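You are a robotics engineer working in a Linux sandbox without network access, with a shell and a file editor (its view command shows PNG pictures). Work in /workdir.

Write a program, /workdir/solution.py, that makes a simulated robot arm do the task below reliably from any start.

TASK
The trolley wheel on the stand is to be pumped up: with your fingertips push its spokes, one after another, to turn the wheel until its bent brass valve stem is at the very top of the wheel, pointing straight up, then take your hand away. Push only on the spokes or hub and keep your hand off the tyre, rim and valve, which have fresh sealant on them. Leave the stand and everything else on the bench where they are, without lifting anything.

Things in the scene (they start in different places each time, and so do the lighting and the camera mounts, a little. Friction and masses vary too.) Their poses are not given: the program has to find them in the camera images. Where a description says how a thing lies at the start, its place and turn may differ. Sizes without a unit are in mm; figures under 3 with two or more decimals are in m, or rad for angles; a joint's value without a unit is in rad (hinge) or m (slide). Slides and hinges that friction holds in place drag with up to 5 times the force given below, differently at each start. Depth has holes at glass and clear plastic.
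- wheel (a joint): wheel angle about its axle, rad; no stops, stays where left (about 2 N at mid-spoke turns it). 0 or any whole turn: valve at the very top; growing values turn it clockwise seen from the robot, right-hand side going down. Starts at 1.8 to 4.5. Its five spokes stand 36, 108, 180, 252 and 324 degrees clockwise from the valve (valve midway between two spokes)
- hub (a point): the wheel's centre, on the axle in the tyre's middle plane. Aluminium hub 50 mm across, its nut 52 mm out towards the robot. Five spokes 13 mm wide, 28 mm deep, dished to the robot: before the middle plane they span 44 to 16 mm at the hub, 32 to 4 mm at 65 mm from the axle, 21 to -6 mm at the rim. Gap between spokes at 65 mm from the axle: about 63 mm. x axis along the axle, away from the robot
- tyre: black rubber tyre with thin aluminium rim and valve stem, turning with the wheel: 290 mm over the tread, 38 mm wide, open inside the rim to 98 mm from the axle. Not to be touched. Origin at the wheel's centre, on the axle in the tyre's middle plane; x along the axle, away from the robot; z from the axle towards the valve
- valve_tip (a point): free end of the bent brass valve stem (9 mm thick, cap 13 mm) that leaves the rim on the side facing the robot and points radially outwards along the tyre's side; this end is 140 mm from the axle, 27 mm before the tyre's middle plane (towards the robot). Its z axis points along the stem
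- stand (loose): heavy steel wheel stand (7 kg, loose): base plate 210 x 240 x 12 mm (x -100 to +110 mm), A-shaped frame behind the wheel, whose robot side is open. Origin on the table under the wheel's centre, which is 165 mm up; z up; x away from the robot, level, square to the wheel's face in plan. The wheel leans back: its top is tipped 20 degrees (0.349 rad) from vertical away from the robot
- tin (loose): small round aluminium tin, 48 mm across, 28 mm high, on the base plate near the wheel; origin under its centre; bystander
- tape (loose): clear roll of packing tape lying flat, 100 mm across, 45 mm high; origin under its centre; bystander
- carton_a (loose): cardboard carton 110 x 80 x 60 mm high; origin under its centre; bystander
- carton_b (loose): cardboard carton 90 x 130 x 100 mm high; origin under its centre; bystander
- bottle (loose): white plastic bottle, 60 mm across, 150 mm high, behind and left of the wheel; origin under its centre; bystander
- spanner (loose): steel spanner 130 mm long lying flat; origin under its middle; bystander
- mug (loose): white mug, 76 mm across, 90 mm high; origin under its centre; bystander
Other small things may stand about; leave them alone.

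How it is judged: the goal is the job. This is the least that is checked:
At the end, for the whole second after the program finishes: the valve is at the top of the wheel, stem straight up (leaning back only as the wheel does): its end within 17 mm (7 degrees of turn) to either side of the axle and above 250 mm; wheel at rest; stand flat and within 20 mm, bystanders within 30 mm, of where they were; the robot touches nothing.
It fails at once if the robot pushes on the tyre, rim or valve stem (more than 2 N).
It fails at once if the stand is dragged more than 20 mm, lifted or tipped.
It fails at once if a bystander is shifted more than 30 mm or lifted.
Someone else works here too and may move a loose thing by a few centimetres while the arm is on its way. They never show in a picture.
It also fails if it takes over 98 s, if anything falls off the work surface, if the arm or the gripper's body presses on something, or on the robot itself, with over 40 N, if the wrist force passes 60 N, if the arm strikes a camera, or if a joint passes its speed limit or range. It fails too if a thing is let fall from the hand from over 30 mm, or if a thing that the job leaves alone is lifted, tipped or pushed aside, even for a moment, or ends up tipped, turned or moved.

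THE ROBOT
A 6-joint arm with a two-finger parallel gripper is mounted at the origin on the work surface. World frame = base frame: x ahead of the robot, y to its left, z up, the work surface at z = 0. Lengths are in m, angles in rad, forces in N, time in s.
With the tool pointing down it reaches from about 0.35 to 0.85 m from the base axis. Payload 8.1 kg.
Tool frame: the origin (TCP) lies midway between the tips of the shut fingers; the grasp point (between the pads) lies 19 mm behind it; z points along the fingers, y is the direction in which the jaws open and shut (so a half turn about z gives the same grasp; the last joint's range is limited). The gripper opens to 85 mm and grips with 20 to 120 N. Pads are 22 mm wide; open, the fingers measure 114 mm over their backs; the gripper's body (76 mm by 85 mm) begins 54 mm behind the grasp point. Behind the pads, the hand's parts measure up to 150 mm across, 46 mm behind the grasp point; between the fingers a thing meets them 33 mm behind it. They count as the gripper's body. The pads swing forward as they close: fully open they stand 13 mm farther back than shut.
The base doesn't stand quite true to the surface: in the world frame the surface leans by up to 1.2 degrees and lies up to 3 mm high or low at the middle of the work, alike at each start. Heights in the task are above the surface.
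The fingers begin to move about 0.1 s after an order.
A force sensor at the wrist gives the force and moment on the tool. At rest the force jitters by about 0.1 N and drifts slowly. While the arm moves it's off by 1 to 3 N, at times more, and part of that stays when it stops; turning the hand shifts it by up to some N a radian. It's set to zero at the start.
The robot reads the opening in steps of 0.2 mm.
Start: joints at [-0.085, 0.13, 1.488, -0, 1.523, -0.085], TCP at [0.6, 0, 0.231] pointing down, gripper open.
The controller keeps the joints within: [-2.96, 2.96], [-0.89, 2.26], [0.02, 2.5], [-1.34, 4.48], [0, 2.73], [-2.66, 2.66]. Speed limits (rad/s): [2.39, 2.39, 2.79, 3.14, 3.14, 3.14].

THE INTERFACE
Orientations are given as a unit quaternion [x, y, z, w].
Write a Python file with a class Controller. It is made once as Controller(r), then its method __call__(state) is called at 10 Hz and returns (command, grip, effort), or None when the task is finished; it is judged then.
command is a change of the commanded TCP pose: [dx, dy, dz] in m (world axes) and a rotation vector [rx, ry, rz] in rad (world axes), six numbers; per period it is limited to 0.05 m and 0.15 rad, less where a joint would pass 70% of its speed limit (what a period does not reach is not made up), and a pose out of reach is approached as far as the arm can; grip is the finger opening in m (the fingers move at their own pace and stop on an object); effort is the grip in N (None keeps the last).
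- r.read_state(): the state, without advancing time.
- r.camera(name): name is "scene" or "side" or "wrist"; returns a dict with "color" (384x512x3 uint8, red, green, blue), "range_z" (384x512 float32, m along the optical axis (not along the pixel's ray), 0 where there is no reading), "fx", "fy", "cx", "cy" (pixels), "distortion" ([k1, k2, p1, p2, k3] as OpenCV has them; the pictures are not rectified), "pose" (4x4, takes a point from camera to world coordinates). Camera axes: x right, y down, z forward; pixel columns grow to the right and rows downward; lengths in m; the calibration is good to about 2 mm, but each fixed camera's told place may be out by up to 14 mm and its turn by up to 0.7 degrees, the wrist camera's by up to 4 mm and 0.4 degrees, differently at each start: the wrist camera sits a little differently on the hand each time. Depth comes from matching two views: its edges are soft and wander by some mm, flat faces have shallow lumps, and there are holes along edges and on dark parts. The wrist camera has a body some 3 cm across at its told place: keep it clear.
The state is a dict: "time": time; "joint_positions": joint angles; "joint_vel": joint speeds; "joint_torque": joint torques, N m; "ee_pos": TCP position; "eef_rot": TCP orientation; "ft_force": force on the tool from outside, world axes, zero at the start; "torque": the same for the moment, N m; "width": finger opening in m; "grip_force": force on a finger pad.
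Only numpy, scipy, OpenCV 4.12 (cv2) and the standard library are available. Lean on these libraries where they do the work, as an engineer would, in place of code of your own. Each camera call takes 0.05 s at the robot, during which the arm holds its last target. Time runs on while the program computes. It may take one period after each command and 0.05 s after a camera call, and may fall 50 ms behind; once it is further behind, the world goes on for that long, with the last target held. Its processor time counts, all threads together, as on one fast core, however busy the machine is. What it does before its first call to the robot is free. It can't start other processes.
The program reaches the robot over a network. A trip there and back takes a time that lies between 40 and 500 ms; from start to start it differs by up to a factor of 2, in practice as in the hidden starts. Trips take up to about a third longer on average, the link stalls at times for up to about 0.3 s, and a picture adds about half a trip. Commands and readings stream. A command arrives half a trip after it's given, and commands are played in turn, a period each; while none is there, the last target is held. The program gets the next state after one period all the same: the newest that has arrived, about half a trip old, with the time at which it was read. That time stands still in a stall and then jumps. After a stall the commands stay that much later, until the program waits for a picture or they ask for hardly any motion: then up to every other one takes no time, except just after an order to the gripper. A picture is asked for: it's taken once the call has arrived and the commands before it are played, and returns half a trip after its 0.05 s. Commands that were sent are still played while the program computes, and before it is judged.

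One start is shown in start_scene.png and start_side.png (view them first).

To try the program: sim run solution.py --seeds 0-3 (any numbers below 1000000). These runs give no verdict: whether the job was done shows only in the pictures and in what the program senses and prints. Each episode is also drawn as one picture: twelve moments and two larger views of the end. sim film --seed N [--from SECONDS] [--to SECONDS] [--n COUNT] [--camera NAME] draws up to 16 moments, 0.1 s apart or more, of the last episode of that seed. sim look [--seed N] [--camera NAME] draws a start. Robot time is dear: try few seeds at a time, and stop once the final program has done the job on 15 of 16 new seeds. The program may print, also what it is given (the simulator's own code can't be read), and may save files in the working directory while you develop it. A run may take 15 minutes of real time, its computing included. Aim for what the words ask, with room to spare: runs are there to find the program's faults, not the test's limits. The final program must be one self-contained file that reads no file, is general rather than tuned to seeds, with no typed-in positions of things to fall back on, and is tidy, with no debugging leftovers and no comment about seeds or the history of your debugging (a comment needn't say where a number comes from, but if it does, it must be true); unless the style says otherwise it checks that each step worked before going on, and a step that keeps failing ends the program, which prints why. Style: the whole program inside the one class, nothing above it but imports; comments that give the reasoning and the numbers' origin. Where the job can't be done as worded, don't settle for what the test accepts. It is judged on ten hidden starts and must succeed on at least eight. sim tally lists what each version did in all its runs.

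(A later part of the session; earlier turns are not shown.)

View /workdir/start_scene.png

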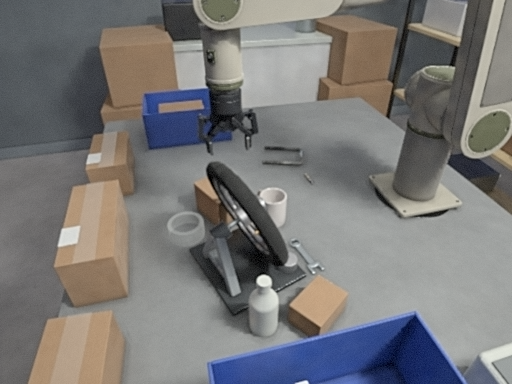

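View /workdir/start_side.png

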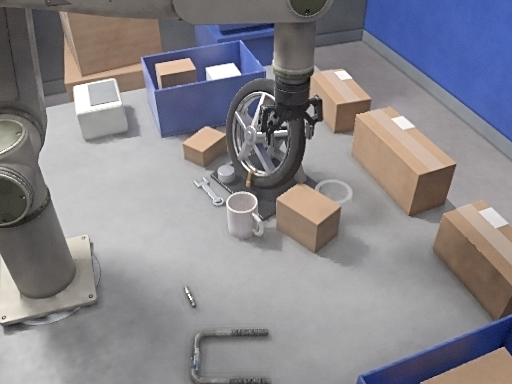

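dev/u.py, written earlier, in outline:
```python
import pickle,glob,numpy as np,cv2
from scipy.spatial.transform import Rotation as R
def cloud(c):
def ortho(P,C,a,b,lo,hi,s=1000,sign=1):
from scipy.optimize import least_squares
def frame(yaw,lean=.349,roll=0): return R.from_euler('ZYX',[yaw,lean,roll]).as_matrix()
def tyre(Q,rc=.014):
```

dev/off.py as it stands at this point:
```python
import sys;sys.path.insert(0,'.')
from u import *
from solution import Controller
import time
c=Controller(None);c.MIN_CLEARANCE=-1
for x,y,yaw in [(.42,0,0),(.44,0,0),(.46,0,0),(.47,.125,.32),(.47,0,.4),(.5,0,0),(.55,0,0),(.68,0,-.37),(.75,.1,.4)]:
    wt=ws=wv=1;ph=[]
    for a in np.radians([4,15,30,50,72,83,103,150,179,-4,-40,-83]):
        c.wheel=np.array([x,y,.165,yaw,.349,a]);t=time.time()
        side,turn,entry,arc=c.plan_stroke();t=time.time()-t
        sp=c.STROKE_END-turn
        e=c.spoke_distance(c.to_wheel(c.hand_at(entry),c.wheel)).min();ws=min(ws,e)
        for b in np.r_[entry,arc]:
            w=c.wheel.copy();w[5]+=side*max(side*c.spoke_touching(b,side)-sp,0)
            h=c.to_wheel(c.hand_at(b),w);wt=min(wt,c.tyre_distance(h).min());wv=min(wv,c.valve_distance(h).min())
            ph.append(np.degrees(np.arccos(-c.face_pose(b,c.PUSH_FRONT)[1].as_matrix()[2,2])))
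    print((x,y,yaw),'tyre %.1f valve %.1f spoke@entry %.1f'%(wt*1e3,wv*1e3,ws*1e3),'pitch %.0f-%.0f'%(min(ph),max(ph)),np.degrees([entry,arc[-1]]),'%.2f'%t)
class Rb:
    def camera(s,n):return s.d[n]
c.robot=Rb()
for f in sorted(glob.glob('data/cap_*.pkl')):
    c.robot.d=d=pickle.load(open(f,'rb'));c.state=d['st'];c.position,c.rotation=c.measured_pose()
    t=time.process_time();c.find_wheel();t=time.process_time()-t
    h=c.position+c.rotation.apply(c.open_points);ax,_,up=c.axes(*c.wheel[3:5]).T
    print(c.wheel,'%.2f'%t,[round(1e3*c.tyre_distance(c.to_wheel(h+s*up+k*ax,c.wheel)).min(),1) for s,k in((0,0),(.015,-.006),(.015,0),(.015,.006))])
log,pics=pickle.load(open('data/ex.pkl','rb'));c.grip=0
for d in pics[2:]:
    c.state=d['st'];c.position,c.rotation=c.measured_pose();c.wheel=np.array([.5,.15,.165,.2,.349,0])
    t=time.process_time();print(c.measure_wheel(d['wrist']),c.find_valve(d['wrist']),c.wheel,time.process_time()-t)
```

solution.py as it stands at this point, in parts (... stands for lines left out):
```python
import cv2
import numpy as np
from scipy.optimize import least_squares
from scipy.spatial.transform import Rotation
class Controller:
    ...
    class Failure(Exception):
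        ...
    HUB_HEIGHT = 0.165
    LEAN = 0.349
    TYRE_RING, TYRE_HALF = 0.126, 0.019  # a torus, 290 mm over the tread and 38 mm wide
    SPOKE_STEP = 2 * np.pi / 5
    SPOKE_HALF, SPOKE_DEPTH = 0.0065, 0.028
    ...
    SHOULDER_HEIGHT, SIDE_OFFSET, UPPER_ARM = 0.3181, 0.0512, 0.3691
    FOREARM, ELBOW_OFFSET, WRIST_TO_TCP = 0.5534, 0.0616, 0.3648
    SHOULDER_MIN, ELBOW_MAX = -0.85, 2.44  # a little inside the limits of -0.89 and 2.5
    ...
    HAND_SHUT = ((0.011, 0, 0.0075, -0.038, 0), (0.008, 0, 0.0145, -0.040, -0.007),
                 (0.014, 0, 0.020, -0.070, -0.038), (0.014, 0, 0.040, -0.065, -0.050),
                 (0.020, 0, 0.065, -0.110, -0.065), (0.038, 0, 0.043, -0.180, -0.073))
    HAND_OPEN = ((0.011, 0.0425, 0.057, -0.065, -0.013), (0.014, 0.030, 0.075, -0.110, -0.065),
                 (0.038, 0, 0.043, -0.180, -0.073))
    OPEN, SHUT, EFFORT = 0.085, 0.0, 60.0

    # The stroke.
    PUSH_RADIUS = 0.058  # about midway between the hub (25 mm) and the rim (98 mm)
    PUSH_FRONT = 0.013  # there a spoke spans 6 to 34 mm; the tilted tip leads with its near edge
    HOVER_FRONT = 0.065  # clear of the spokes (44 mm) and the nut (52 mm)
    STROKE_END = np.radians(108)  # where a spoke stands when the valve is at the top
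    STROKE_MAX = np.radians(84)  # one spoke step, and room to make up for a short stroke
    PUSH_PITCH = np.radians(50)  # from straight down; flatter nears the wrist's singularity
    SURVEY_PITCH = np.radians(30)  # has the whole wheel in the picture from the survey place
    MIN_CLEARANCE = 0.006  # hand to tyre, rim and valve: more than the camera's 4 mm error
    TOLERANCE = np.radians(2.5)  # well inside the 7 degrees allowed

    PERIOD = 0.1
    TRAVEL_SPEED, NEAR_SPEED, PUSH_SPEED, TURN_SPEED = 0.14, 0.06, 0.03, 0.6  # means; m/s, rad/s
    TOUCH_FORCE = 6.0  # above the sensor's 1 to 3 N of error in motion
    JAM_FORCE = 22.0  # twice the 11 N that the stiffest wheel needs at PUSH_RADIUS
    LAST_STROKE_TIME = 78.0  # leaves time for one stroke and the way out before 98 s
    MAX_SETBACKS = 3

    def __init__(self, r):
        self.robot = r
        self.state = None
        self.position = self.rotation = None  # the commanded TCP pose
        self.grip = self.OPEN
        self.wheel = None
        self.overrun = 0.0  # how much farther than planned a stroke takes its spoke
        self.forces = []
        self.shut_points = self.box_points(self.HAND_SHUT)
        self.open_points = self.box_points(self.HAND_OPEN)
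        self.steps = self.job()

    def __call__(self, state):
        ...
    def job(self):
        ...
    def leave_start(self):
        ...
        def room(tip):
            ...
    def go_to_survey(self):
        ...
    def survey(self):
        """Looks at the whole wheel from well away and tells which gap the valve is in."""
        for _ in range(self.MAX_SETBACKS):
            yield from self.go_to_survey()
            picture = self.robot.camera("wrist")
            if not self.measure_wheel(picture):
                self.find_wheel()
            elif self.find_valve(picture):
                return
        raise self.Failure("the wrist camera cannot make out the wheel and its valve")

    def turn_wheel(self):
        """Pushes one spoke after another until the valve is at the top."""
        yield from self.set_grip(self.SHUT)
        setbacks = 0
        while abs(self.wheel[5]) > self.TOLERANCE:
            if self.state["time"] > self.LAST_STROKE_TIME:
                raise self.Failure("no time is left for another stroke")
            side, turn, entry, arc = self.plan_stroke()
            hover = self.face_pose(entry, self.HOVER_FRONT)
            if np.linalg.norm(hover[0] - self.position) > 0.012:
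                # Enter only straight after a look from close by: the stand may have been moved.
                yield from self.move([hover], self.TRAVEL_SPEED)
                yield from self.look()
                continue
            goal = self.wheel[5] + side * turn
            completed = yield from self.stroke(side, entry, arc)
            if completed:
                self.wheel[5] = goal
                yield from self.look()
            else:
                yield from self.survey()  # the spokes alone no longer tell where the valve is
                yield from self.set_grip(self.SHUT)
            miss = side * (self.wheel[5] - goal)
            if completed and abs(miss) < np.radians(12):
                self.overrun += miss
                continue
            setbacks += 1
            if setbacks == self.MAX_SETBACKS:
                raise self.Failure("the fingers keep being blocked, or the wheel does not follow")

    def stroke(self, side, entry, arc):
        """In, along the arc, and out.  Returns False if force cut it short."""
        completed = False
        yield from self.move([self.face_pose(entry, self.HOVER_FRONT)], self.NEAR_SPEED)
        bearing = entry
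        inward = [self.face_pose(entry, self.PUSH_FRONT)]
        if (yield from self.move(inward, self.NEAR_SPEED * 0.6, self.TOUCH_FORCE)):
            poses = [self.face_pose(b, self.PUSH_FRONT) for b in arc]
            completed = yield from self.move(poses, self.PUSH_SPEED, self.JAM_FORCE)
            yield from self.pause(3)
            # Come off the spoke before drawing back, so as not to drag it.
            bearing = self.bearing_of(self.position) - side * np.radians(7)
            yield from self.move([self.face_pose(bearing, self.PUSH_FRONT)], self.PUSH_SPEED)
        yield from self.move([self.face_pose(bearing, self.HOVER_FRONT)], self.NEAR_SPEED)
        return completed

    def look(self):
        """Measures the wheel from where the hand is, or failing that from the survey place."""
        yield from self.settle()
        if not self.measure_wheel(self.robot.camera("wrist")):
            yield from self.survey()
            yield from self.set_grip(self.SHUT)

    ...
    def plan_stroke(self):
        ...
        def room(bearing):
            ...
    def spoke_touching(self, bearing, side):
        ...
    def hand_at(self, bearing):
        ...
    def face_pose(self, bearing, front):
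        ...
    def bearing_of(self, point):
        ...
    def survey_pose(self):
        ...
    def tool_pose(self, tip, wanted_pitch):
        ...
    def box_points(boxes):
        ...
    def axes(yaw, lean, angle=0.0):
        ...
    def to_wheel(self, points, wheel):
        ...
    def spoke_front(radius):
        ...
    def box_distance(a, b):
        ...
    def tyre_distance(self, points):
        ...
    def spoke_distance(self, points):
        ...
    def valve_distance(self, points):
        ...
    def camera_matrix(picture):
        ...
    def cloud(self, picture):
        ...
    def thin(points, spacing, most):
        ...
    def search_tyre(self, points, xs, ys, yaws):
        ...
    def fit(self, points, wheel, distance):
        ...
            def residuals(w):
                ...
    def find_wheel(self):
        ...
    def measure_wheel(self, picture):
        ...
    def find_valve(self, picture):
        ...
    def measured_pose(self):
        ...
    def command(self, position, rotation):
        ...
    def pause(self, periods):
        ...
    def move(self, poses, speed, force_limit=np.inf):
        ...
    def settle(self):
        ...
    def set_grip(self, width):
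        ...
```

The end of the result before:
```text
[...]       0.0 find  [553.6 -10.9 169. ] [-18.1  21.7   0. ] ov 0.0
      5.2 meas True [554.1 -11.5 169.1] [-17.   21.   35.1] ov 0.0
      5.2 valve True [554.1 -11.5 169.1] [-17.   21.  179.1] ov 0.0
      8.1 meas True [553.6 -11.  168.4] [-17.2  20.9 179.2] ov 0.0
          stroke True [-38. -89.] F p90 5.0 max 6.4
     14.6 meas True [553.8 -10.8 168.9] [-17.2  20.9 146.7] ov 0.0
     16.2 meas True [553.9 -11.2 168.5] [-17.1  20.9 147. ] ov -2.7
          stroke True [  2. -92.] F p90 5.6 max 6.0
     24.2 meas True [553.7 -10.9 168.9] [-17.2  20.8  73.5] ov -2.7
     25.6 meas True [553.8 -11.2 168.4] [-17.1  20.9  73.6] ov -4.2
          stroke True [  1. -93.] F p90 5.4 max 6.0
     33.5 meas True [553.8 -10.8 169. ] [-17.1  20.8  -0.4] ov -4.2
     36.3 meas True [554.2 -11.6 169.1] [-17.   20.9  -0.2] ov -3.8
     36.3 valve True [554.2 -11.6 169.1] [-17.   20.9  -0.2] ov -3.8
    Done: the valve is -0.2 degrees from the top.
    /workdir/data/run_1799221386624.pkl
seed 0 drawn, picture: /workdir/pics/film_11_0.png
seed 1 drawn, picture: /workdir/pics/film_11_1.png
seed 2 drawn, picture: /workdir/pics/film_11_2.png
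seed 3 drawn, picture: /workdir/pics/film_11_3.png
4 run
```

```bash
cd /workdir; cat > dev/lg.py <<'E'
from u import *
import sys
log,pics,side=pickle.load(open(sys.argv[1],'rb'))
for s,p,t in log:
    if float(sys.argv[2])<=s['time']<=float(sys.argv[3]):print('%5.2f'%s['time'],t,(p*1e3).round(1),((s['ee_pos']-p)*1e3).round(1),s['ft_force'].round(1),s['torque'].round(2),s['width'],round(s['grip_force'],1))
E
python3 dev/lg.py data/run_1799221391020.pkl 0 3;echo; python3 dev/lg.py data/run_1799221391020.pkl 10 17.5; echo;python3 dev/lg.py data/run_1799221386624.pkl 0 3.5
```

View /workdir/pics/film_11_0.png

```text
 0.00 leave [600.4   0.1 233. ] [-1.   0.  -2.8] [0. 0. 0.] [-0. -0.  0.] 0.08547 0.0
 0.00 leave [600.9   0.2 234.1] [-1.4 -0.1 -3.9] [0. 0. 0.] [-0. -0.  0.] 0.08547 0.0
 1.15 leave [601.9   0.5 236.9] [-0.9 -0.5 -2.7] [-0.1 -0.1 -0.2] [-0.01  0.   -0.  ] 0.085008 0.0
 1.23 leave [603.2   0.8 240.3] [-2.2 -0.8 -6.1] [-0.6 -0.3 -0.8] [-0.01  0.01 -0.  ] 0.085008 0.0
 1.34 leave [604.3   1.1 243.1] [-2.7 -0.9 -7.3] [-0.6  0.1 -1. ] [-0.01  0.02 -0.  ] 0.085008 0.0
 1.42 leave [604.7   1.3 244.2] [-2.2 -0.8 -6. ] [-0.4  0.2 -0.9] [ 0.01 -0.   -0.01] 0.085008 0.0
 1.52 leave [605.6   1.5 246.5] [-1.6 -0.6 -4.6] [0.2 0.6 0.1] [ 0.02 -0.    0.  ] 0.085008 0.0
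 1.62 leave [608.2   2.2 253.3] [-2.9 -1.1 -8.3] [0.2 0.5 0.8] [ 0.01 -0.    0.01] 0.085008 0.0
 1.75 leave [612.3   3.4 264. ] [ -6.6  -2.1 -18. ] [ 0.2  0.3 -0.3] [-0.   -0.01  0.01] 0.085008 0.0
 1.85 leave [617.6   4.8 277.7] [-11.6  -3.4 -30.6] [ 0.2  0.1 -0.5] [-0.   -0.01 -0.  ] 0.085008 0.0
 1.92 leave [623.6   6.5 293.4] [-16.5  -4.7 -42.9] [ 0.1 -0.  -0.7] [-0.    0.01 -0.01] 0.085008 0.0
 2.05 leave [629.9   8.2 309.7] [-17.6  -4.9 -45.8] [ 1.   0.2 -0.1] [ 0.   -0.01 -0.01] 0.085008 0.0
 2.13 leave [635.9   9.9 325.4] [-19.   -5.4 -49.7] [-0.3  0.2  0.3] [ 0.01 -0.01  0.  ] 0.085008 0.0
 2.24 leave [641.2  11.4 339.1] [-17.6  -5.1 -46.2] [ 0.3 -0.5  0.1] [-0.01 -0.01 -0.  ] 0.085008 0.0
 2.34 leave [645.3  12.5 349.8] [-15.3  -4.5 -40.2] [ 0.4  0.8 -0.2] [-0. -0.  0.] 0.085008 0.0
 2.42 leave [647.9  13.2 356.6] [-13.2  -3.9 -34.8] [ 0.3  0.3 -0. ] [-0.    0.   -0.02] 0.085008 0.0
 2.54 leave [648.8  13.5 358.9] [ -7.1  -2.2 -18.9] [-1.1 -0.1  0.1] [-0.   -0.02  0.  ] 0.085008 0.0
 2.63  [648.3  13.5 358.9] [-2.6 -1.1 -8.2] [ 0.  -0.1 -0.1] [ 0.   -0.01  0.  ] 0.085008 0.0
 2.70  [647.1  13.6 358.9] [ 0.9 -0.6 -2.4] [-0.3  0.5 -0.1] [-0.01 -0.   -0.01] 0.085008 0.0
 2.83  [645.   13.6 358.9] [ 4.9 -0.1  2.4] [-0.4  0.2  0.1] [-0.    0.01 -0.01] 0.085008 0.0
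 2.94  [642.1  13.7 358.9] [ 7.2 -0.3  1.5] [ 0.5  0.4 -0.2] [-0.01  0.   -0.  ] 0.085008 0.0
 3.00  [638.4  13.9 358.9] [10.  -0.5  0.7] [-0.4 -0.6 -0.2] [ 0.01 -0.01 -0.01] 0.085008 0.0

10.07 stroke [518.4  29.4 243.5] [-5.5 -1.5  3. ] [-2.8 -1.5 -1. ] [-0.11  0.4  -0.03] 0.0 0.0
10.18 stroke [521.6  30.2 242.3] [-7.4 -2.   3.6] [-2.6 -1.4 -1. ] [-0.13  0.4  -0.04] 0.0 0.0
10.24 stroke [525.3  31.2 240.8] [-9.7 -2.7  4.5] [-2.1 -1.2 -0.8] [-0.12  0.37 -0.03] 0.0 0.0
10.37 stroke [529.3  32.2 239.2] [-10.6  -2.9   4.7] [-1.6 -2.  -1.3] [-0.13  0.39 -0.06] 0.0 0.0
10.47 stroke [533.6  33.4 237.6] [-11.6  -3.1   5. ] [-1.2 -1.2 -1.1] [-0.11  0.39 -0.03] 0.0 0.0
10.56 stroke [538.   34.5 235.9] [-12.6  -3.4   5.3] [-1.4 -1.6 -1. ] [-0.13  0.38 -0.03] 0.0 0.0
10.67 stroke [542.2  35.6 234.2] [-12.4  -3.4   5.3] [-1.  -2.  -0.4] [-0.12  0.38 -0.04] 0.0 0.0
10.78 stroke [546.3  36.7 232.6] [-11.8  -3.2   5.1] [-2.5 -2.2 -0.8] [-0.13  0.41 -0.04] 0.0 0.0
10.87 stroke [550.   37.7 231.2] [-11.5  -3.1   4.9] [-2.1 -2.  -1.2] [-0.14  0.4  -0.04] 0.0 0.0
10.94 stroke [553.2  38.5 229.9] [-11.5  -3.1   4.9] [-1.3 -2.  -1.5] [-0.13  0.41 -0.04] 0.0 0.0
11.07 stroke [555.8  39.2 228.9] [-9.1 -2.4  4. ] [-1.2 -1.5 -1.5] [-0.12  0.42 -0.04] 0.0 0.0
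11.16 stroke [557.7  39.7 228.1] [-7.6 -2.1  3.4] [-2.1 -1.1 -1.5] [-0.13  0.43 -0.04] 0.0 0.0
11.28 stroke [558.9  40.  227.7] [-5.1 -1.4  2.4] [-1.3 -1.5 -0.9] [-0.13  0.41 -0.03] 0.0 0.0
11.38 stroke [559.3  40.1 227.5] [-3.  -0.8  1.5] [-0.6 -1.9 -1.2] [-0.12  0.4  -0.04] 0.0 0.0
11.43 stroke [559.3  40.3 227.5] [-2.  -0.8  1.1] [-1.4 -2.1 -1.9] [-0.13  0.43 -0.03] 0.0 0.0
11.56 stroke [559.2  40.9 227.6] [-0.1 -0.8  0.4] [-1.7 -1.6 -1.1] [-0.13  0.42 -0.04] 0.0 0.0
11.68 stroke [559.   41.8 227.8] [ 0.5 -1.7  0.1] [-0.9 -1.9 -1.1] [-0.13  0.4  -0.05] 0.0 0.0
11.78 stroke [558.7  43.  228. ] [ 0.7 -2.7  0. ] [-1.2 -2.  -1.1] [-0.14  0.42 -0.06] 0.0 0.0
11.87 stroke [558.4  44.6 228.3] [ 0.9 -3.9 -0. ] [-1.7 -1.7 -1.2] [-0.13  0.41 -0.04] 0.0 0.0
11.94 stroke [558.   46.6 228.6] [ 1.2 -5.1 -0.1] [-1.  -1.5 -1.3] [-0.12  0.41 -0.03] 0.0 0.0
12.07 stroke [557.5  48.8 228.8] [ 1.4 -5.7 -0.1] [-1.6 -0.2 -1.2] [-0.11  0.42 -0.01] 0.0 0.0
12.16 stroke [556.9  51.4 229. ] [ 1.8 -7.2 -0.1] [-1.3 -1.5 -1.5] [-0.13  0.41 -0.05] 0.0 0.0
12.27 stroke [556.2  54.2 229. ] [ 2.1 -7.9  0.2] [-1.7 -1.4 -1.4] [-0.12  0.43 -0.03] 0.0 0.0
12.36 stroke [555.3  57.3 228.9] [ 2.4 -9.   0.4] [-1.2 -1.2 -1.5] [-0.12  0.41 -0.03] 0.0 0.0
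12.47 stroke [554.3  60.6 228.6] [ 2.7 -9.3  0.9] [-1.7 -1.4 -0.9] [-0.12  0.41 -0.06] 0.0 0.0
12.53 stroke [553.2  64.1 228. ] [  3.4 -11.1   1.5] [-1.4 -0.8 -0.9] [-0.12  0.42 -0.05] 0.0 0.0
12.67 stroke [551.9  67.7 227.2] [  3.6 -10.6   2.2] [-1.8 -1.9 -1.4] [-0.12  0.41 -0.05] 0.0 0.0
12.75 stroke [550.5  71.3 226.1] [  4.3 -11.8   3.1] [  0.3 -10.9  -2. ] [-1.24  0.27 -1.18] -0.0 4.4
12.87 stroke [549.   75.  224.7] [  4.6 -12.5   3.6] [  0.2 -11.5  -4.4] [-1.36  0.57 -1.18] -0.0 3.6
12.97 stroke [547.4  78.6 222.9] [  4.8 -12.5   4.3] [  1.4 -11.5  -3.6] [-1.32  0.41 -1.17] -0.0 3.6
13.05 stroke [545.7  82.1 220.9] [  5.6 -13.3   5.7] [  1.2 -11.4  -3.3] [-1.29  0.34 -1.16] -0.0 3.6
13.18 stroke [543.9  85.4 218.7] [  5.7 -12.1   6.6] [  1.6 -11.   -2.5] [-1.28  0.25 -1.18] -0.0 3.5
13.28 stroke [542.1  88.6 216.1] [  6.  -11.7   7.6] [  1.6 -10.7  -2.8] [-1.24  0.13 -1.17] -0.0 3.5
13.38 stroke [540.2  91.4 213.3] [  6.3 -11.    8.7] [  2.  -10.6  -1.8] [-1.23  0.03 -1.18] -0.0 3.6
13.47 stroke [538.4  94.  210.3] [  6.7 -10.6  10. ] [  1.6 -11.1  -0.6] [-1.28 -0.05 -1.21] -0.0 3.7
13.54 stroke [536.5  96.3 207.1] [  7.4 -10.5  11.7] [  2.2 -11.5  -0.5] [-1.39 -0.14 -1.3 ] -0.0 3.9
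13.67 stroke [534.7  98.4 203.9] [ 7.  -8.8 11.7] [  3.2 -11.5   0.1] [-1.35 -0.3  -1.27] -0.0 3.8
13.78 stroke [533.  100.  200.6] [ 6.9 -7.6 12.2] [  3.4 -11.1   1.3] [-1.25 -0.44 -1.23] -0.0 3.8
13.87 stroke [531.4 101.4 197.4] [ 7.1 -6.8 12.9] [  3.1 -10.5   1.8] [-1.15 -0.54 -1.15] -0.0 3.8
13.94 stroke [529.9 102.5 194.2] [ 7.4 -6.3 13.9] [  3.1 -10.6   1.8] [-1.2  -0.58 -1.18] -0.0 3.7
14.07 stroke [528.5 103.3 191.2] [ 6.8 -4.8 13.1] [ 3.9 -9.5  3.1] [-1.04 -0.71 -1.06] -0.0 3.8
14.17 stroke [527.2 103.8 188.3] [ 6.5 -4.  13. ] [ 3.8 -9.3  3.7] [-0.98 -0.77 -1.02] -0.0 3.8
14.28 stroke [526.  104.2 185.6] [ 6.2 -3.1 12.5] [ 4.  -9.1  3.5] [-0.9  -0.82 -0.95] -0.0 3.7
14.38 stroke [525.  104.4 183.2] [ 5.8 -2.4 11.9] [ 4.8 -9.6  3.9] [-0.98 -0.91 -1.01] -0.0 3.7
14.47 stroke [524.1 104.5 181. ] [ 5.7 -1.9 11.6] [ 4.4 -9.1  4.5] [-0.91 -0.94 -0.94] -0.0 3.8
14.57 stroke [523.4 104.5 179.1] [ 5.3 -1.5 10.9] [ 4.1 -8.3  4.9] [-0.83 -0.97 -0.87] -0.0 3.7
14.66 stroke [522.8 104.5 177.6] [ 5.1 -1.1 10.5] [ 4.  -8.4  4.8] [-0.84 -1.01 -0.87] -0.0 3.7
14.78 stroke [522.4 104.4 176.4] [ 4.6 -0.9  9.3] [ 4.  -7.8  6.2] [-0.76 -1.04 -0.81] -0.0 3.9
14.83 stroke [522.  104.4 175.5] [ 4.5 -0.8  9.1] [ 2.9 -6.9  6.1] [-0.65 -1.04 -0.71] -0.0 4.0
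14.97 stroke [521.8 104.4 175. ] [ 4.  -0.7  7.6] [ 2.5 -6.3  7.1] [-0.59 -1.03 -0.63] 0.0 4.2
15.07 stroke [521.8 104.3 174.8] [ 3.6 -0.7  6.6] [ 2.2 -6.1  7.7] [-0.57 -1.02 -0.6 ] 0.0 4.3
15.15 stroke [521.8 104.3 174.8] [ 3.4 -0.7  6. ] [ 1.8 -6.   7.6] [-0.55 -1.   -0.58] 0.0 4.3
15.28 stroke [521.8 104.3 174.8] [ 3.1 -0.7  5.3] [ 2.2 -6.2  7.9] [-0.56 -1.01 -0.57] 0.0 4.3
15.37 stroke [521.8 104.3 174.8] [ 3.1 -0.7  5.2] [ 2.1 -6.1  7.8] [-0.55 -1.02 -0.57] 0.0 4.3
15.47 stroke [522.  104.4 175.4] [ 2.8 -0.7  4.5] [ 2.2 -6.2  7.6] [-0.55 -0.99 -0.57] 0.0 4.2
15.57 stroke [522.6 104.4 177.1] [ 2.2 -0.8  2.9] [ 2.1 -6.2  7.7] [-0.56 -1.   -0.57] 0.0 4.1
15.65 stroke [523.4 104.5 179.1] [ 1.4 -0.9  0.9] [ 2.3 -6.3  7.5] [-0.55 -1.   -0.57] 0.0 4.1
15.75 stroke [524.  104.5 180.8] [ 0.7 -0.9 -0.7] [ 2.6 -6.   5.3] [-0.57 -0.81 -0.54] 0.0 3.2
15.86 stroke [524.3 104.6 181.4] [ 0.3 -0.6 -1.1] [ 1.3 -3.4  1.7] [-0.31 -0.28 -0.28] 0.0 1.5
15.96 stroke [523.3 104.3 181.8] [ 0.8  0.1 -1.2] [ 0.  -2.2  0.2] [-0.21  0.03 -0.15] 0.0 0.8
16.07 stroke [520.6 103.6 182.9] [ 3.3  1.2 -2.1] [-1.2 -1.7 -0.7] [-0.13  0.31 -0.05] 0.0 0.1
16.17 stroke [516.2 102.4 184.6] [ 7.6  2.4 -3.7] [-1.5 -1.6 -1. ] [-0.13  0.34 -0.04] 0.0 0.1
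16.27 stroke [510.5 100.9 186.8] [12.4  3.6 -5.7] [-1.2 -1.7 -0.8] [-0.1   0.31 -0.02] 0.0 0.1
16.38 stroke [504.1  99.3 189.3] [16.2  4.5 -7. ] [-1.8 -2.1 -1.2] [-0.11  0.35 -0.05] 0.0 0.0
16.40 stroke [497.4  97.5 191.9] [22.   6.  -9.3] [-1.9 -2.  -1.8] [-0.13  0.37 -0.04] 0.0 0.0
16.55 stroke [491.   95.8 194.4] [20.9  5.6 -8.4] [-1.8 -1.4 -1.2] [-0.12  0.35 -0.03] 0.0 0.0
16.64 stroke [485.4  94.3 196.6] [21.   5.5 -8. ] [-1.4 -1.3 -0.8] [-0.11  0.36 -0.03] 0.0 0.0
16.77 stroke [481.   93.2 198.4] [17.1  4.4 -6.1] [-1.9 -1.6 -0.9] [-0.11  0.34 -0.03] 0.0 0.0
16.85 stroke [478.2  92.4 199.4] [14.6  3.7 -4.9] [-1.2 -1.8 -0.6] [-0.12  0.34 -0.03] 0.0 0.0
16.96 stroke [477.3  92.2 199.8] [ 9.2  2.3 -2.6] [-1.7 -2.1 -1. ] [-0.11  0.34 -0.05] 0.0 0.0
17.07  [477.3  92.2 199.8] [ 3.9  0.9 -0.5] [-1.1 -1.9 -0.5] [-0.11  0.33 -0.03] 0.0 0.0
17.17  [477.3  92.2 199.8] [1.3 0.2 0.5] [-1.5 -1.5 -0.6] [-0.11  0.34 -0.05] 0.0 0.0
17.27  [477.3  92.2 199.8] [ 0.2 -0.1  0.8] [-1.6 -1.7 -0.9] [-0.12  0.32 -0.04] 0.0 0.0
17.38  [478.6  91.6 203. ] [-1.2  0.5 -2.6] [-1.5 -1.8 -1.2] [-0.11  0.32 -0.04] 0.0 0.0

 0.00 leave [600.5   0.1 233.6] [-1.   0.  -2.8] [0. 0. 0.] [-0.01  0.    0.01] 0.08547 1.2
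 0.04 leave [601.2  -0.1 235.2] [-1.6  0.2 -4.4] [-0.   0.1  0. ] [ 0. -0.  0.] 0.08547 1.2
 1.10 leave [602.6  -0.6 239.1] [-1.7  0.6 -5.1] [ 0.8 -0.3 -2.5] [-0.02 -0.25  0.02] 0.085008 0.0
 1.22 leave [604.1  -1.  243.1] [-2.9  0.9 -8.1] [ 0.5 -0.6 -3.1] [-0.04 -0.26  0.03] 0.085008 0.0
 1.30 leave [604.8  -1.2 244.7] [-2.6  0.8 -7.2] [ 0.6 -0.5 -3.2] [-0.04 -0.25  0.02] 0.085008 0.0
 1.41 leave [605.6  -1.5 247. ] [-1.7  0.6 -5.2] [ 1.6 -0.5 -3.3] [-0.03 -0.27  0.02] 0.085008 0.0
 1.52 leave [608.2  -2.4 253.8] [-2.7  1.  -8.3] [ 0.8 -0.7 -2.7] [-0.04 -0.27  0.03] 0.085008 0.0
 1.60 leave [612.2  -3.7 264.4] [ -6.3   2.1 -17.7] [ 0.5 -0.6 -2.5] [-0.03 -0.26  0.01] 0.085008 0.0
 1.71 leave [617.4  -5.4 278.1] [-10.4   3.4 -27.9] [ 1.6 -0.3 -3.1] [-0.03 -0.26  0.02] 0.085008 0.0
 1.78 leave [623.3  -7.3 293.7] [-14.1   4.6 -37.6] [ 2.1 -0.2 -4.8] [-0.04 -0.29  0.01] 0.085008 0.0
 1.90 leave [629.4  -9.3 310. ] [-14.8   4.8 -39.4] [ 0.8 -1.  -4.4] [-0.03 -0.25  0.02] 0.085008 0.0
 2.01 leave [635.3 -11.2 325.6] [-14.3   4.7 -38.4] [ 0.9  0.3 -3. ] [-0.05 -0.26  0.02] 0.085008 0.0
 2.11 leave [640.5 -12.9 339.3] [-14.3   4.8 -39.1] [ 4.4  0.8 -6.5] [-0.01 -0.4   0.03] 0.085008 0.0
 2.21 leave [644.6 -14.2 349.9] [-12.8   4.3 -34.5] [ 1.  -0.5 -2.7] [-0.03 -0.26  0.02] 0.085008 0.0
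 2.30 leave [647.1 -15.1 356.7] [ -9.9   3.2 -26.6] [ 2.5 -1.  -1.8] [-0.04 -0.27  0.02] 0.085008 0.0
 2.39 leave [648.  -15.4 359. ] [ -5.9   1.9 -16.4] [ 0.9 -0.4  0.2] [-0.03 -0.27  0.03] 0.085008 0.0
 2.52  [647.2 -15.2 359. ] [-0.4  0.3 -3.8] [ 1.3 -0.6 -1.5] [-0.04 -0.29  0.02] 0.085008 0.0
 2.61  [645.  -14.8 359. ] [ 3.6 -0.7  1. ] [-0.8 -0.5 -1.9] [-0.04 -0.2   0.03] 0.085008 0.0
 2.71  [641.3 -14.1 359. ] [ 7.6 -1.6  1.7] [-0.7 -0.8 -2.9] [-0.05 -0.19  0.02] 0.085008 0.0
 2.81  [636.3 -13.2 359. ] [11.1 -2.2  0.3] [-0.1 -0.9 -3.7] [-0.05 -0.22  0.01] 0.085008 0.0
 2.91  [629.9 -12.  359. ] [14.5 -2.9 -0.5] [-0.6 -0.8 -4.4] [-0.03 -0.2   0.04] 0.085008 0.0
 3.02  [622.3 -10.5 359. ] [17.4 -3.4 -0.5] [ 1.9 -0.8 -2.8] [-0.03 -0.28  0.03] 0.085008 0.0
 3.10  [613.6  -8.9 359. ] [21.6 -4.1 -0.1] [ 1.4 -1.6 -3.2] [-0.06 -0.28  0.02] 0.085008 0.0
 3.21  [604.   -7.1 359. ] [23.9 -4.5  0.2] [-0.4 -1.3 -3.4] [-0.02 -0.21  0.01] 0.085008 0.0
 3.30  [593.6  -5.2 359. ] [27.2 -5.1  0.3] [ 2.9 -1.4 -3.1] [-0.02 -0.28  0.02] 0.085008 0.0
 3.40  [582.5  -3.1 359. ] [29.3 -5.5  0.3] [ 1.8 -1.4 -3.3] [-0.02 -0.26  0.01] 0.085008 0.0
 3.49  [571.   -0.9 359. ] [31.9 -5.9  0.4] [ 2.  -0.6 -1.9] [ 0.01 -0.25  0.02] 0.085008 0.0
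```

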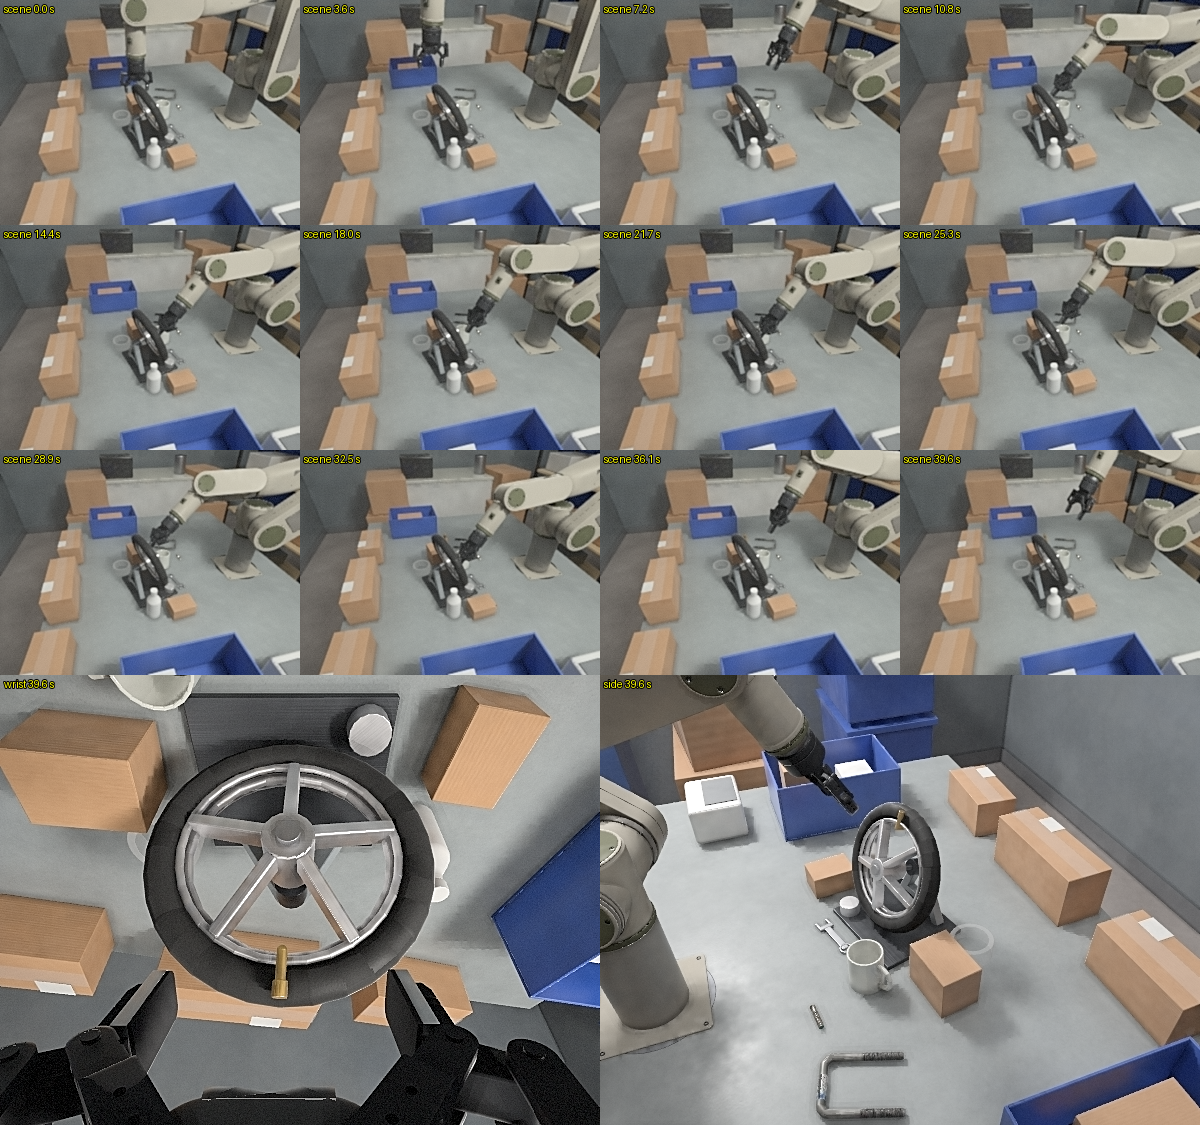

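```bash
cd /workdir; python3 - <<'E'
s=open('solution.py').read()
a=s.index("    def turn_wheel");b=s.index("    def stroke(")
s=s[:a]+'''    def turn_wheel(self):
        """Pushes one spoke after another until the valve is at the top."""
        while abs(self.wheel[5]) > self.TOLERANCE:
            if self.state["time"] > self.LAST_STROKE_TIME:
                raise self.Failure("no time is left for another stroke")
            yield from self.set_grip(self.SHUT)
            side, turn, entry, arc = self.plan_stroke()
            hover = self.face_pose(entry, self.HOVER_FRONT)
            if np.linalg.norm(hover[0] - self.position) > 0.012 or not self.just_looked:
                # Enter only straight after a look from close by: the stand may have been moved.
                yield from self.move([hover], self.TRAVEL_SPEED)
                yield from self.look()
                continue
            goal = self.wheel[5] + side * turn
            if not (yield from self.stroke(side, entry, arc)):
                self.setback("the fingers are blocked")
                yield from self.survey()  # the spokes alone no longer tell where the valve is
                continue
            self.wheel[5] = goal
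            yield from self.look()
            miss = side * (self.wheel[5] - goal)
            if abs(self.overrun + miss) < self.MAX_OVERRUN:
                self.overrun += miss
            else:
                self.setback("the wheel does not follow the fingers")
                yield from self.survey()

    def setback(self, reason):
        self.setbacks += 1
        if self.setbacks > self.RETRIES:
            raise self.Failure(reason)
        print(f"Trying again: {reason}.")

'''+s[b:]
s=s.replace(" or not self.just_looked","")
s=s.replace('''        if not self.measure_wheel(self.robot.camera("wrist")):
            yield from self.survey()
            yield from self.set_grip(self.SHUT)
''','''        if not self.measure_wheel(self.robot.camera("wrist")):
            self.setback("the wheel cannot be made out from close by")
            yield from self.survey()
''')
s=s.replace("    MAX_SETBACKS = 3\n","    RETRIES = 3\n").replace("range(self.MAX_SETBACKS)","range(self.RETRIES)")
s=s.replace("        self.forces = []\n","        self.setbacks = 0\n        self.forces = []  # the last three readings\n")
s=s.replace('''    TOLERANCE = np.radians(2.5)  # well inside the 7 degrees allowed
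''','''    TOLERANCE = np.radians(2)  # well inside the 7 degrees allowed
    # The arm gives about 0.7 mm per N, and 1 mm is a degree at PUSH_RADIUS.  With the camera's
    # error a stiff wheel can so fall 12 degrees short; far more means the spoke was missed.
    MAX_OVERRUN = np.radians(22)
''')
s=s.replace("STROKE_MAX = np.radians(84)","STROKE_MAX = np.radians(88)")
open('solution.py','w').write(s)
E
cat > dev/rob.py <<'E'
import sys;sys.path.insert(0,'.')
from u import *
from solution import Controller
c=Controller(None);rng=np.random.default_rng(0);bad=0;n=0;E=[]
for f in sorted(glob.glob('data/run_*.pkl'))[int(sys.argv[1]):]:
    log,pics,_=pickle.load(open(f,'rb'))
    for p,st,w0,w1,g in pics:
        c.state=st;c.grip=g;c.position,c.rotation=c.measured_pose()
        for k in range(2):
            a=rng.uniform(0,6.3);c.wheel=w1+[.055*np.cos(a),.055*np.sin(a),0,rng.uniform(-.2,.2),0,rng.uniform(-.3,.3)]
            ok=c.measure_wheel(p);e=c.wheel-w1;n+=1
            if not ok or abs(e[:3]).max()>.002 or abs(e[3:]).max()>.02:print(f,st['time'],ok,e)
            else:E.append(e)
print(n,abs(np.array(E)).max(0))
E
OMP_NUM_THREADS=1 python3 dev/rob.py 0; sed -i 's/\[4,15,30,50,72,83,/[4,15,30,50,72,87,/' dev/off.py; python3 dev/off.py | head -9
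cat solution.py dev/tail.py > dbg.py; sim run dbg.py --seeds 4-11 | grep -v drawn
```

```text
60 [0.0001 0.0001 0.0001 0.0006 0.0005 0.0017]
(0.42, 0, 0) tyre 13.2 valve 14.8 spoke@entry 0.4 pitch 21-23 [-13.      92.3098] 0.03
(0.44, 0, 0) tyre 17.1 valve 19.3 spoke@entry 1.0 pitch 25-27 [-13.      91.8017] 0.04
(0.46, 0, 0) tyre 19.7 valve 23.0 spoke@entry 2.7 pitch 28-30 [-13.     91.324] 0.04
(0.47, 0.125, 0.32) tyre 22.7 valve 22.2 spoke@entry 3.1 pitch 31-36 [-13.    90.81] 0.03
(0.47, 0, 0.4) tyre 20.7 valve 22.3 spoke@entry 2.4 pitch 28-44 [-13.      89.9749] 0.04
(0.5, 0, 0) tyre 25.0 valve 23.3 spoke@entry 4.1 pitch 34-38 [-13.      90.7049] 0.05
(0.55, 0, 0) tyre 26.4 valve 32.7 spoke@entry 7.3 pitch 41-47 [-13.      89.9461] 0.04
(0.68, 0, -0.37) tyre 27.0 valve 39.4 spoke@entry 9.6 pitch 50-50 [-13.      89.2404] 0.04
(0.75, 0.1, 0.4) tyre 27.0 valve 39.4 spoke@entry 9.6 pitch 50-50 [-13.      89.2404] 0.05
seed 4: ran (40.62 s, 0.72 s of it while the program computed)
  peaks (forces smoothed over 0.04 s; joint_speed as a share of its limit): {'wrist_N': 9.2, 'joint_speed': 0.27}
  printed:
    tq0 [ -0.41 -56.35 -50.29]
      0.0 find  [560.3 -58.5 163.7] [-19.1  21.2   0. ] ov 0.0
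      5.9 meas True [563.1 -59.4 163.2] [-18.4  20.9  30.2] ov 0.0
      5.9 valve True [563.1 -59.4 163.2] [-18.4  20.9 174.2] ov 0.0
      9.1 meas True [563.4 -59.2 164. ] [-18.5  20.9 174. ] ov 0.0
          stroke True [-46. -89.] F p90 3.0 max 5.6
     15.6 meas True [563.4 -59.  164.3] [-18.5  20.8 143.3] ov 0.0
     17.4 meas True [563.3 -59.2 163.5] [-18.5  20.9 143.6] ov 0.7
          stroke True [ -1. -89.] F p90 3.4 max 3.9
     25.4 meas True [563.4 -59.  164.2] [-18.5  20.8  73.1] ov 0.7
     27.1 meas True [563.3 -59.2 163.6] [-18.4  20.9  73.3] ov -0.4
          stroke True [  0. -90.] F p90 3.8 max 7.7
     35.2 meas True [563.4 -59.  164.2] [-18.5  20.8   0.1] ov -0.4
     38.3 meas True [563.  -59.3 163.1] [-18.4  20.9   0.4] ov -0.4
     38.3 valve True [563.  -59.3 163.1] [-18.4  20.9   0.4] ov -0.4
    Done: the valve is +0.4 degrees from the top.
    /workdir/data/run_1799221588507.pkl
seed 5: ran (29.67 s, 0.52 s of it while the program computed)
  peaks (forces smoothed over 0.04 s; joint_speed as a share of its limit): {'wrist_N': 4.66, 'joint_speed': 0.27}
  printed:
    tq0 [ -0.41 -56.36 -50.3 ]
      0.0 find  [681.5  30.9 164.7] [-18.1  20.3  -0. ] ov 0.0
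      5.5 meas True [679.4  30.1 162.4] [-18.3  21.  -32.3] ov 0.0
      5.5 valve True [679.4  30.1 162.4] [-18.3  21.  111.7] ov 0.0
      8.4 meas True [680.1  29.8 161.9] [-18.2  21.  111.7] ov 0.0
          stroke True [-33. -89.] F p90 3.3 max 6.5
     15.0 meas True [680.2  29.8 162.1] [-18.3  20.9  71.9] ov 0.0
     16.8 meas True [680.1  29.9 161.9] [-18.2  21.   72.2] ov 0.1
          stroke True [ -1. -89.] F p90 3.5 max 5.8
     24.5 meas True [680.2  29.8 162.2] [-18.2  20.9   0.2] ov 0.1
     27.4 meas True [679.4  30.2 162.5] [-18.2  21.    0.2] ov -0.1
     27.4 valve True [679.4  30.2 162.5] [-18.2  21.    0.2] ov -0.1
    Done: the valve is +0.2 degrees from the top.
    /workdir/data/run_1799221563538.pkl
seed 6: ran (46.17 s, 0.58 s of it while the program computed)
  peaks (forces smoothed over 0.04 s; joint_speed as a share of its limit): {'wrist_N': 11.62, 'joint_speed': 0.31}
  printed:
    tq0 [ -0.41 -56.35 -50.29]
      0.0 find  [698.8 -94.5 167.8] [-1. 21. -0.] ov 0.0
      6.2 meas True [696.2 -92.9 167. ] [ -1.1  20.9 -32.1] ov 0.0
      6.2 valve True [696.2 -92.9 167. ] [  -1.1   20.9 -104.1] ov 0.0
      9.4 meas True [694.9 -92.5 166. ] [  -1.2   20.8 -104. ] ov 0.0
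          stroke True [41. 89.] F p90 11.0 max 11.8
     16.0 meas True [695.  -92.3 166.3] [ -1.2  20.7 -79. ] ov 0.0
     17.9 meas True [694.9 -92.5 166.1] [ -1.2  20.8 -78.8] ov -7.0
          stroke True [-9. 96.] F p90 10.8 max 11.3
     26.2 meas True [695.  -92.4 166.2] [-1.2 20.8 -2. ] ov -7.0
     27.4 meas True [695.1 -92.4 166.3] [-1.2 20.8 -2. ] ov -9.0
          stroke True [74. 98.] F p90 9.7 max 11.2
     33.3 meas True [695.  -92.4 166.2] [-1.3 20.7  2.4] ov -9.0
     35.1 meas True [694.9 -92.4 166.6] [-1.3 20.7  2.3] ov -6.6
          stroke True [-74. -95.] F p90 8.1 max 10.9
     40.8 meas True [694.9 -92.3 166.8] [-1.3 20.7  1.2] ov -6.6
     43.9 meas True [696.2 -92.9 167. ] [-1.1 20.8  1.2] ov -7.7
     43.9 valve True [696.2 -92.9 167. ] [-1.1 20.8  1.2] ov -7.7
    Done: the valve is +1.2 degrees from the top.
    /workdir/data/run_1799221601795.pkl
seed 7: ran (31.61 s, 0.48 s of it while the program computed)
  peaks (forces smoothed over 0.04 s; joint_speed as a share of its limit): {'wrist_N': 9.03, 'joint_speed': 0.29}
  printed:
    tq0 [ -0.41 -56.34 -50.3 ]
      0.0 find  [661.1 -92.8 166.3] [-12.7  20.7  -0. ] ov 0.0
      5.7 meas True [662.2 -92.6 165.5] [-12.5  20.8   0.5] ov 0.0
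      5.7 valve True [662.2 -92.6 165.5] [-12.5  20.8 144.5] ov 0.0
      8.6 meas True [661.1 -92.5 165.2] [-12.6  20.8 144.5] ov 0.0
          stroke True [ -1. -89.] F p90 3.7 max 5.6
     16.6 meas True [661.2 -92.4 165.8] [-12.6  20.7  74.5] ov 0.0
     18.3 meas True [661.1 -92.5 165.3] [-12.6  20.7  74.8] ov -2.5
          stroke True [  2. -92.] F p90 3.9 max 6.0
     26.5 meas True [661.2 -92.4 165.9] [-12.6  20.7   0.4] ov -2.5
     29.5 meas True [662.2 -92.7 165.6] [-12.5  20.7   0.9] ov -2.9
     29.5 valve True [662.2 -92.7 165.6] [-12.5  20.7   0.9] ov -2.9
    Done: the valve is +0.9 degrees from the top.
    /workdir/data/run_1799221571758.pkl
seed 8: ran (31.35 s, 0.51 s of it while the program computed)
  peaks (forces smoothed over 0.04 s; joint_speed as a share of its limit): {'wrist_N': 10.57, 'joint_speed': 0.26}
  printed:
    tq0 [ -0.41 -56.36 -50.3 ]
      0.0 find  [550.8 177.2 169.4] [22.9 20.7  0. ] ov 0.0
      6.6 meas True [554.6 177.8 168.8] [21.8 20.7 22.5] ov 0.0
      6.6 valve True [554.6 177.8 168.8] [  21.8   20.7 -121.5] ov 0.0
      9.3 meas True [553.8 177.4 169. ] [  21.9   20.7 -121.4] ov 0.0
          stroke True [24. 89.] F p90 10.3 max 11.3
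     16.4 meas True [554.1 177.4 169.5] [ 21.9  20.6 -81.2] ov 0.0
     17.9 meas True [553.9 177.2 168.8] [ 21.9  20.7 -81.3] ov -9.2
          stroke True [-11.  98.] F p90 10.2 max 10.9
     26.5 meas True [554.2 177.3 169.5] [21.9 20.6  0.2] ov -9.2
     29.4 meas True [554.5 177.9 168.9] [21.9 20.7 -0. ] ov -9.0
     29.4 valve True [554.5 177.9 168.9] [21.9 20.7 -0. ] ov -9.0
    Done: the valve is -0.0 degrees from the top.
    /workdir/data/run_1799221633288.pkl
seed 9: ran (31.83 s, 0.33 s of it while the program computed)
  peaks (forces smoothed over 0.04 s; joint_speed as a share of its limit): {'wrist_N': 10.53, 'joint_speed': 0.3}
  printed:
    tq0 [ -0.41 -56.35 -50.29]
      0.0 find  [701.4  78.  167.6] [ 0.2 20.6  0. ] ov 0.0
      5.9 meas True [698.4  78.6 165.7] [-0.2 21.2 -9.2] ov 0.0
      5.9 valve True [698.4  78.6 165.7] [  -0.2   21.2 -153.2] ov 0.0
      8.8 meas True [698.4  78.6 165.5] [  -0.2   21.2 -153.3] ov 0.0
          stroke True [-11.  89.] F p90 9.9 max 10.4
     17.0 meas True [698.8  78.6 165.7] [ -0.3  21.1 -79.6] ov 0.0
     18.6 meas True [698.4  78.6 165.5] [ -0.3  21.2 -79.6] ov -7.6
          stroke True [-10.  96.] F p90 10.0 max 10.8
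     27.0 meas True [698.8  78.7 165.8] [-0.3 21.1 -0.2] ov -7.6
     29.7 meas True [698.5  78.8 165.8] [-0.3 21.1 -0.1] ov -7.8
     29.7 valve True [698.5  78.8 165.8] [-0.3 21.1 -0.1] ov -7.8
    Done: the valve is -0.1 degrees from the top.
    /workdir/data/run_1799221647572.pkl
seed 10: ran (40.34 s, 0.44 s of it while the program computed)
  peaks (forces smoothed over 0.04 s; joint_speed as a share of its limit): {'wrist_N': 11.2, 'joint_speed': 0.3}
  printed:
    tq0 [ -0.41 -56.35 -50.3 ]
      0.0 find  [ 529.1 -146.5  166.1] [-22.3  20.9   0. ] ov 0.0
      5.5 meas True [ 533.2 -147.4  165.8] [-22.2  21.  -33.8] ov 0.0
      5.5 valve True [ 533.2 -147.4  165.8] [ -22.2   21.  -177.8] ov 0.0
      8.5 meas True [ 533.5 -146.7  166.3] [ -22.2   21.  -177.8] ov 0.0
          stroke True [39. 90.] F p90 9.8 max 12.2
     15.3 meas True [ 533.6 -146.5  166.2] [ -22.2   20.9 -152.9] ov 0.0
     16.9 meas True [ 533.3 -146.7  166.6] [ -22.2   21.  -153.1] ov -8.9
          stroke True [-11.  98.] F p90 10.3 max 10.8
     25.3 meas True [ 533.6 -146.6  166.4] [-22.2  20.8 -74.2] ov -8.9
     26.9 meas True [ 533.3 -146.8  166.5] [-22.2  20.9 -74.5] ov -11.1
          stroke True [ -1. 101.] F p90 10.5 max 12.2
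     35.4 meas True [ 533.7 -146.6  166.5] [-22.2  20.8   0.6] ov -11.1
     38.3 meas True [ 533.2 -147.3  166. ] [-22.2  21.    0. ] ov -10.5
     38.3 valve True [ 533.2 -147.3  166. ] [-22.2  21.    0. ] ov -10.5
    Done: the valve is +0.0 degrees from the top.
    /workdir/data/run_1799221684135.pkl
seed 11: ran (31.04 s, 0.35 s of it while the program computed)
  peaks (forces smoothed over 0.04 s; joint_speed as a share of its limit): {'wrist_N': 13.72, 'joint_speed': 0.33}
  printed:
    tq0 [ -0.41 -56.35 -50.3 ]
      0.0 find  [ 502.4 -209.7  165.6] [-27.9  20.7  -0. ] ov 0.0
      5.5 meas True [ 504.6 -204.9  166.4] [-27.9  20.8 -35.8] ov 0.0
      5.5 valve True [ 504.6 -204.9  166.4] [-27.9  20.8 108.2] ov 0.0
      8.7 meas True [ 503.9 -205.4  167.3] [-28.   20.8 108.4] ov 0.0
          stroke True [-37. -90.] F p90 12.7 max 14.1
     15.5 meas True [ 504.  -205.6  167.3] [-27.9  20.8  83.3] ov 0.0
     17.1 meas True [ 503.9 -205.2  167.1] [-27.9  20.9  83.4] ov -11.3
          stroke True [  13. -101.] F p90 13.1 max 13.8
     25.9 meas True [ 504.  -205.6  167.2] [-27.9  20.8   1.6] ov -11.3
     28.9 meas True [ 504.7 -204.9  166.5] [-27.9  20.9   1.9] ov -12.9
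     28.9 valve True [ 504.7 -204.9  166.5] [-27.9  20.9   1.9] ov -12.9
    Done: the valve is +1.9 degrees from the top.
    /workdir/data/run_1799221673127.pkl
8 run
```

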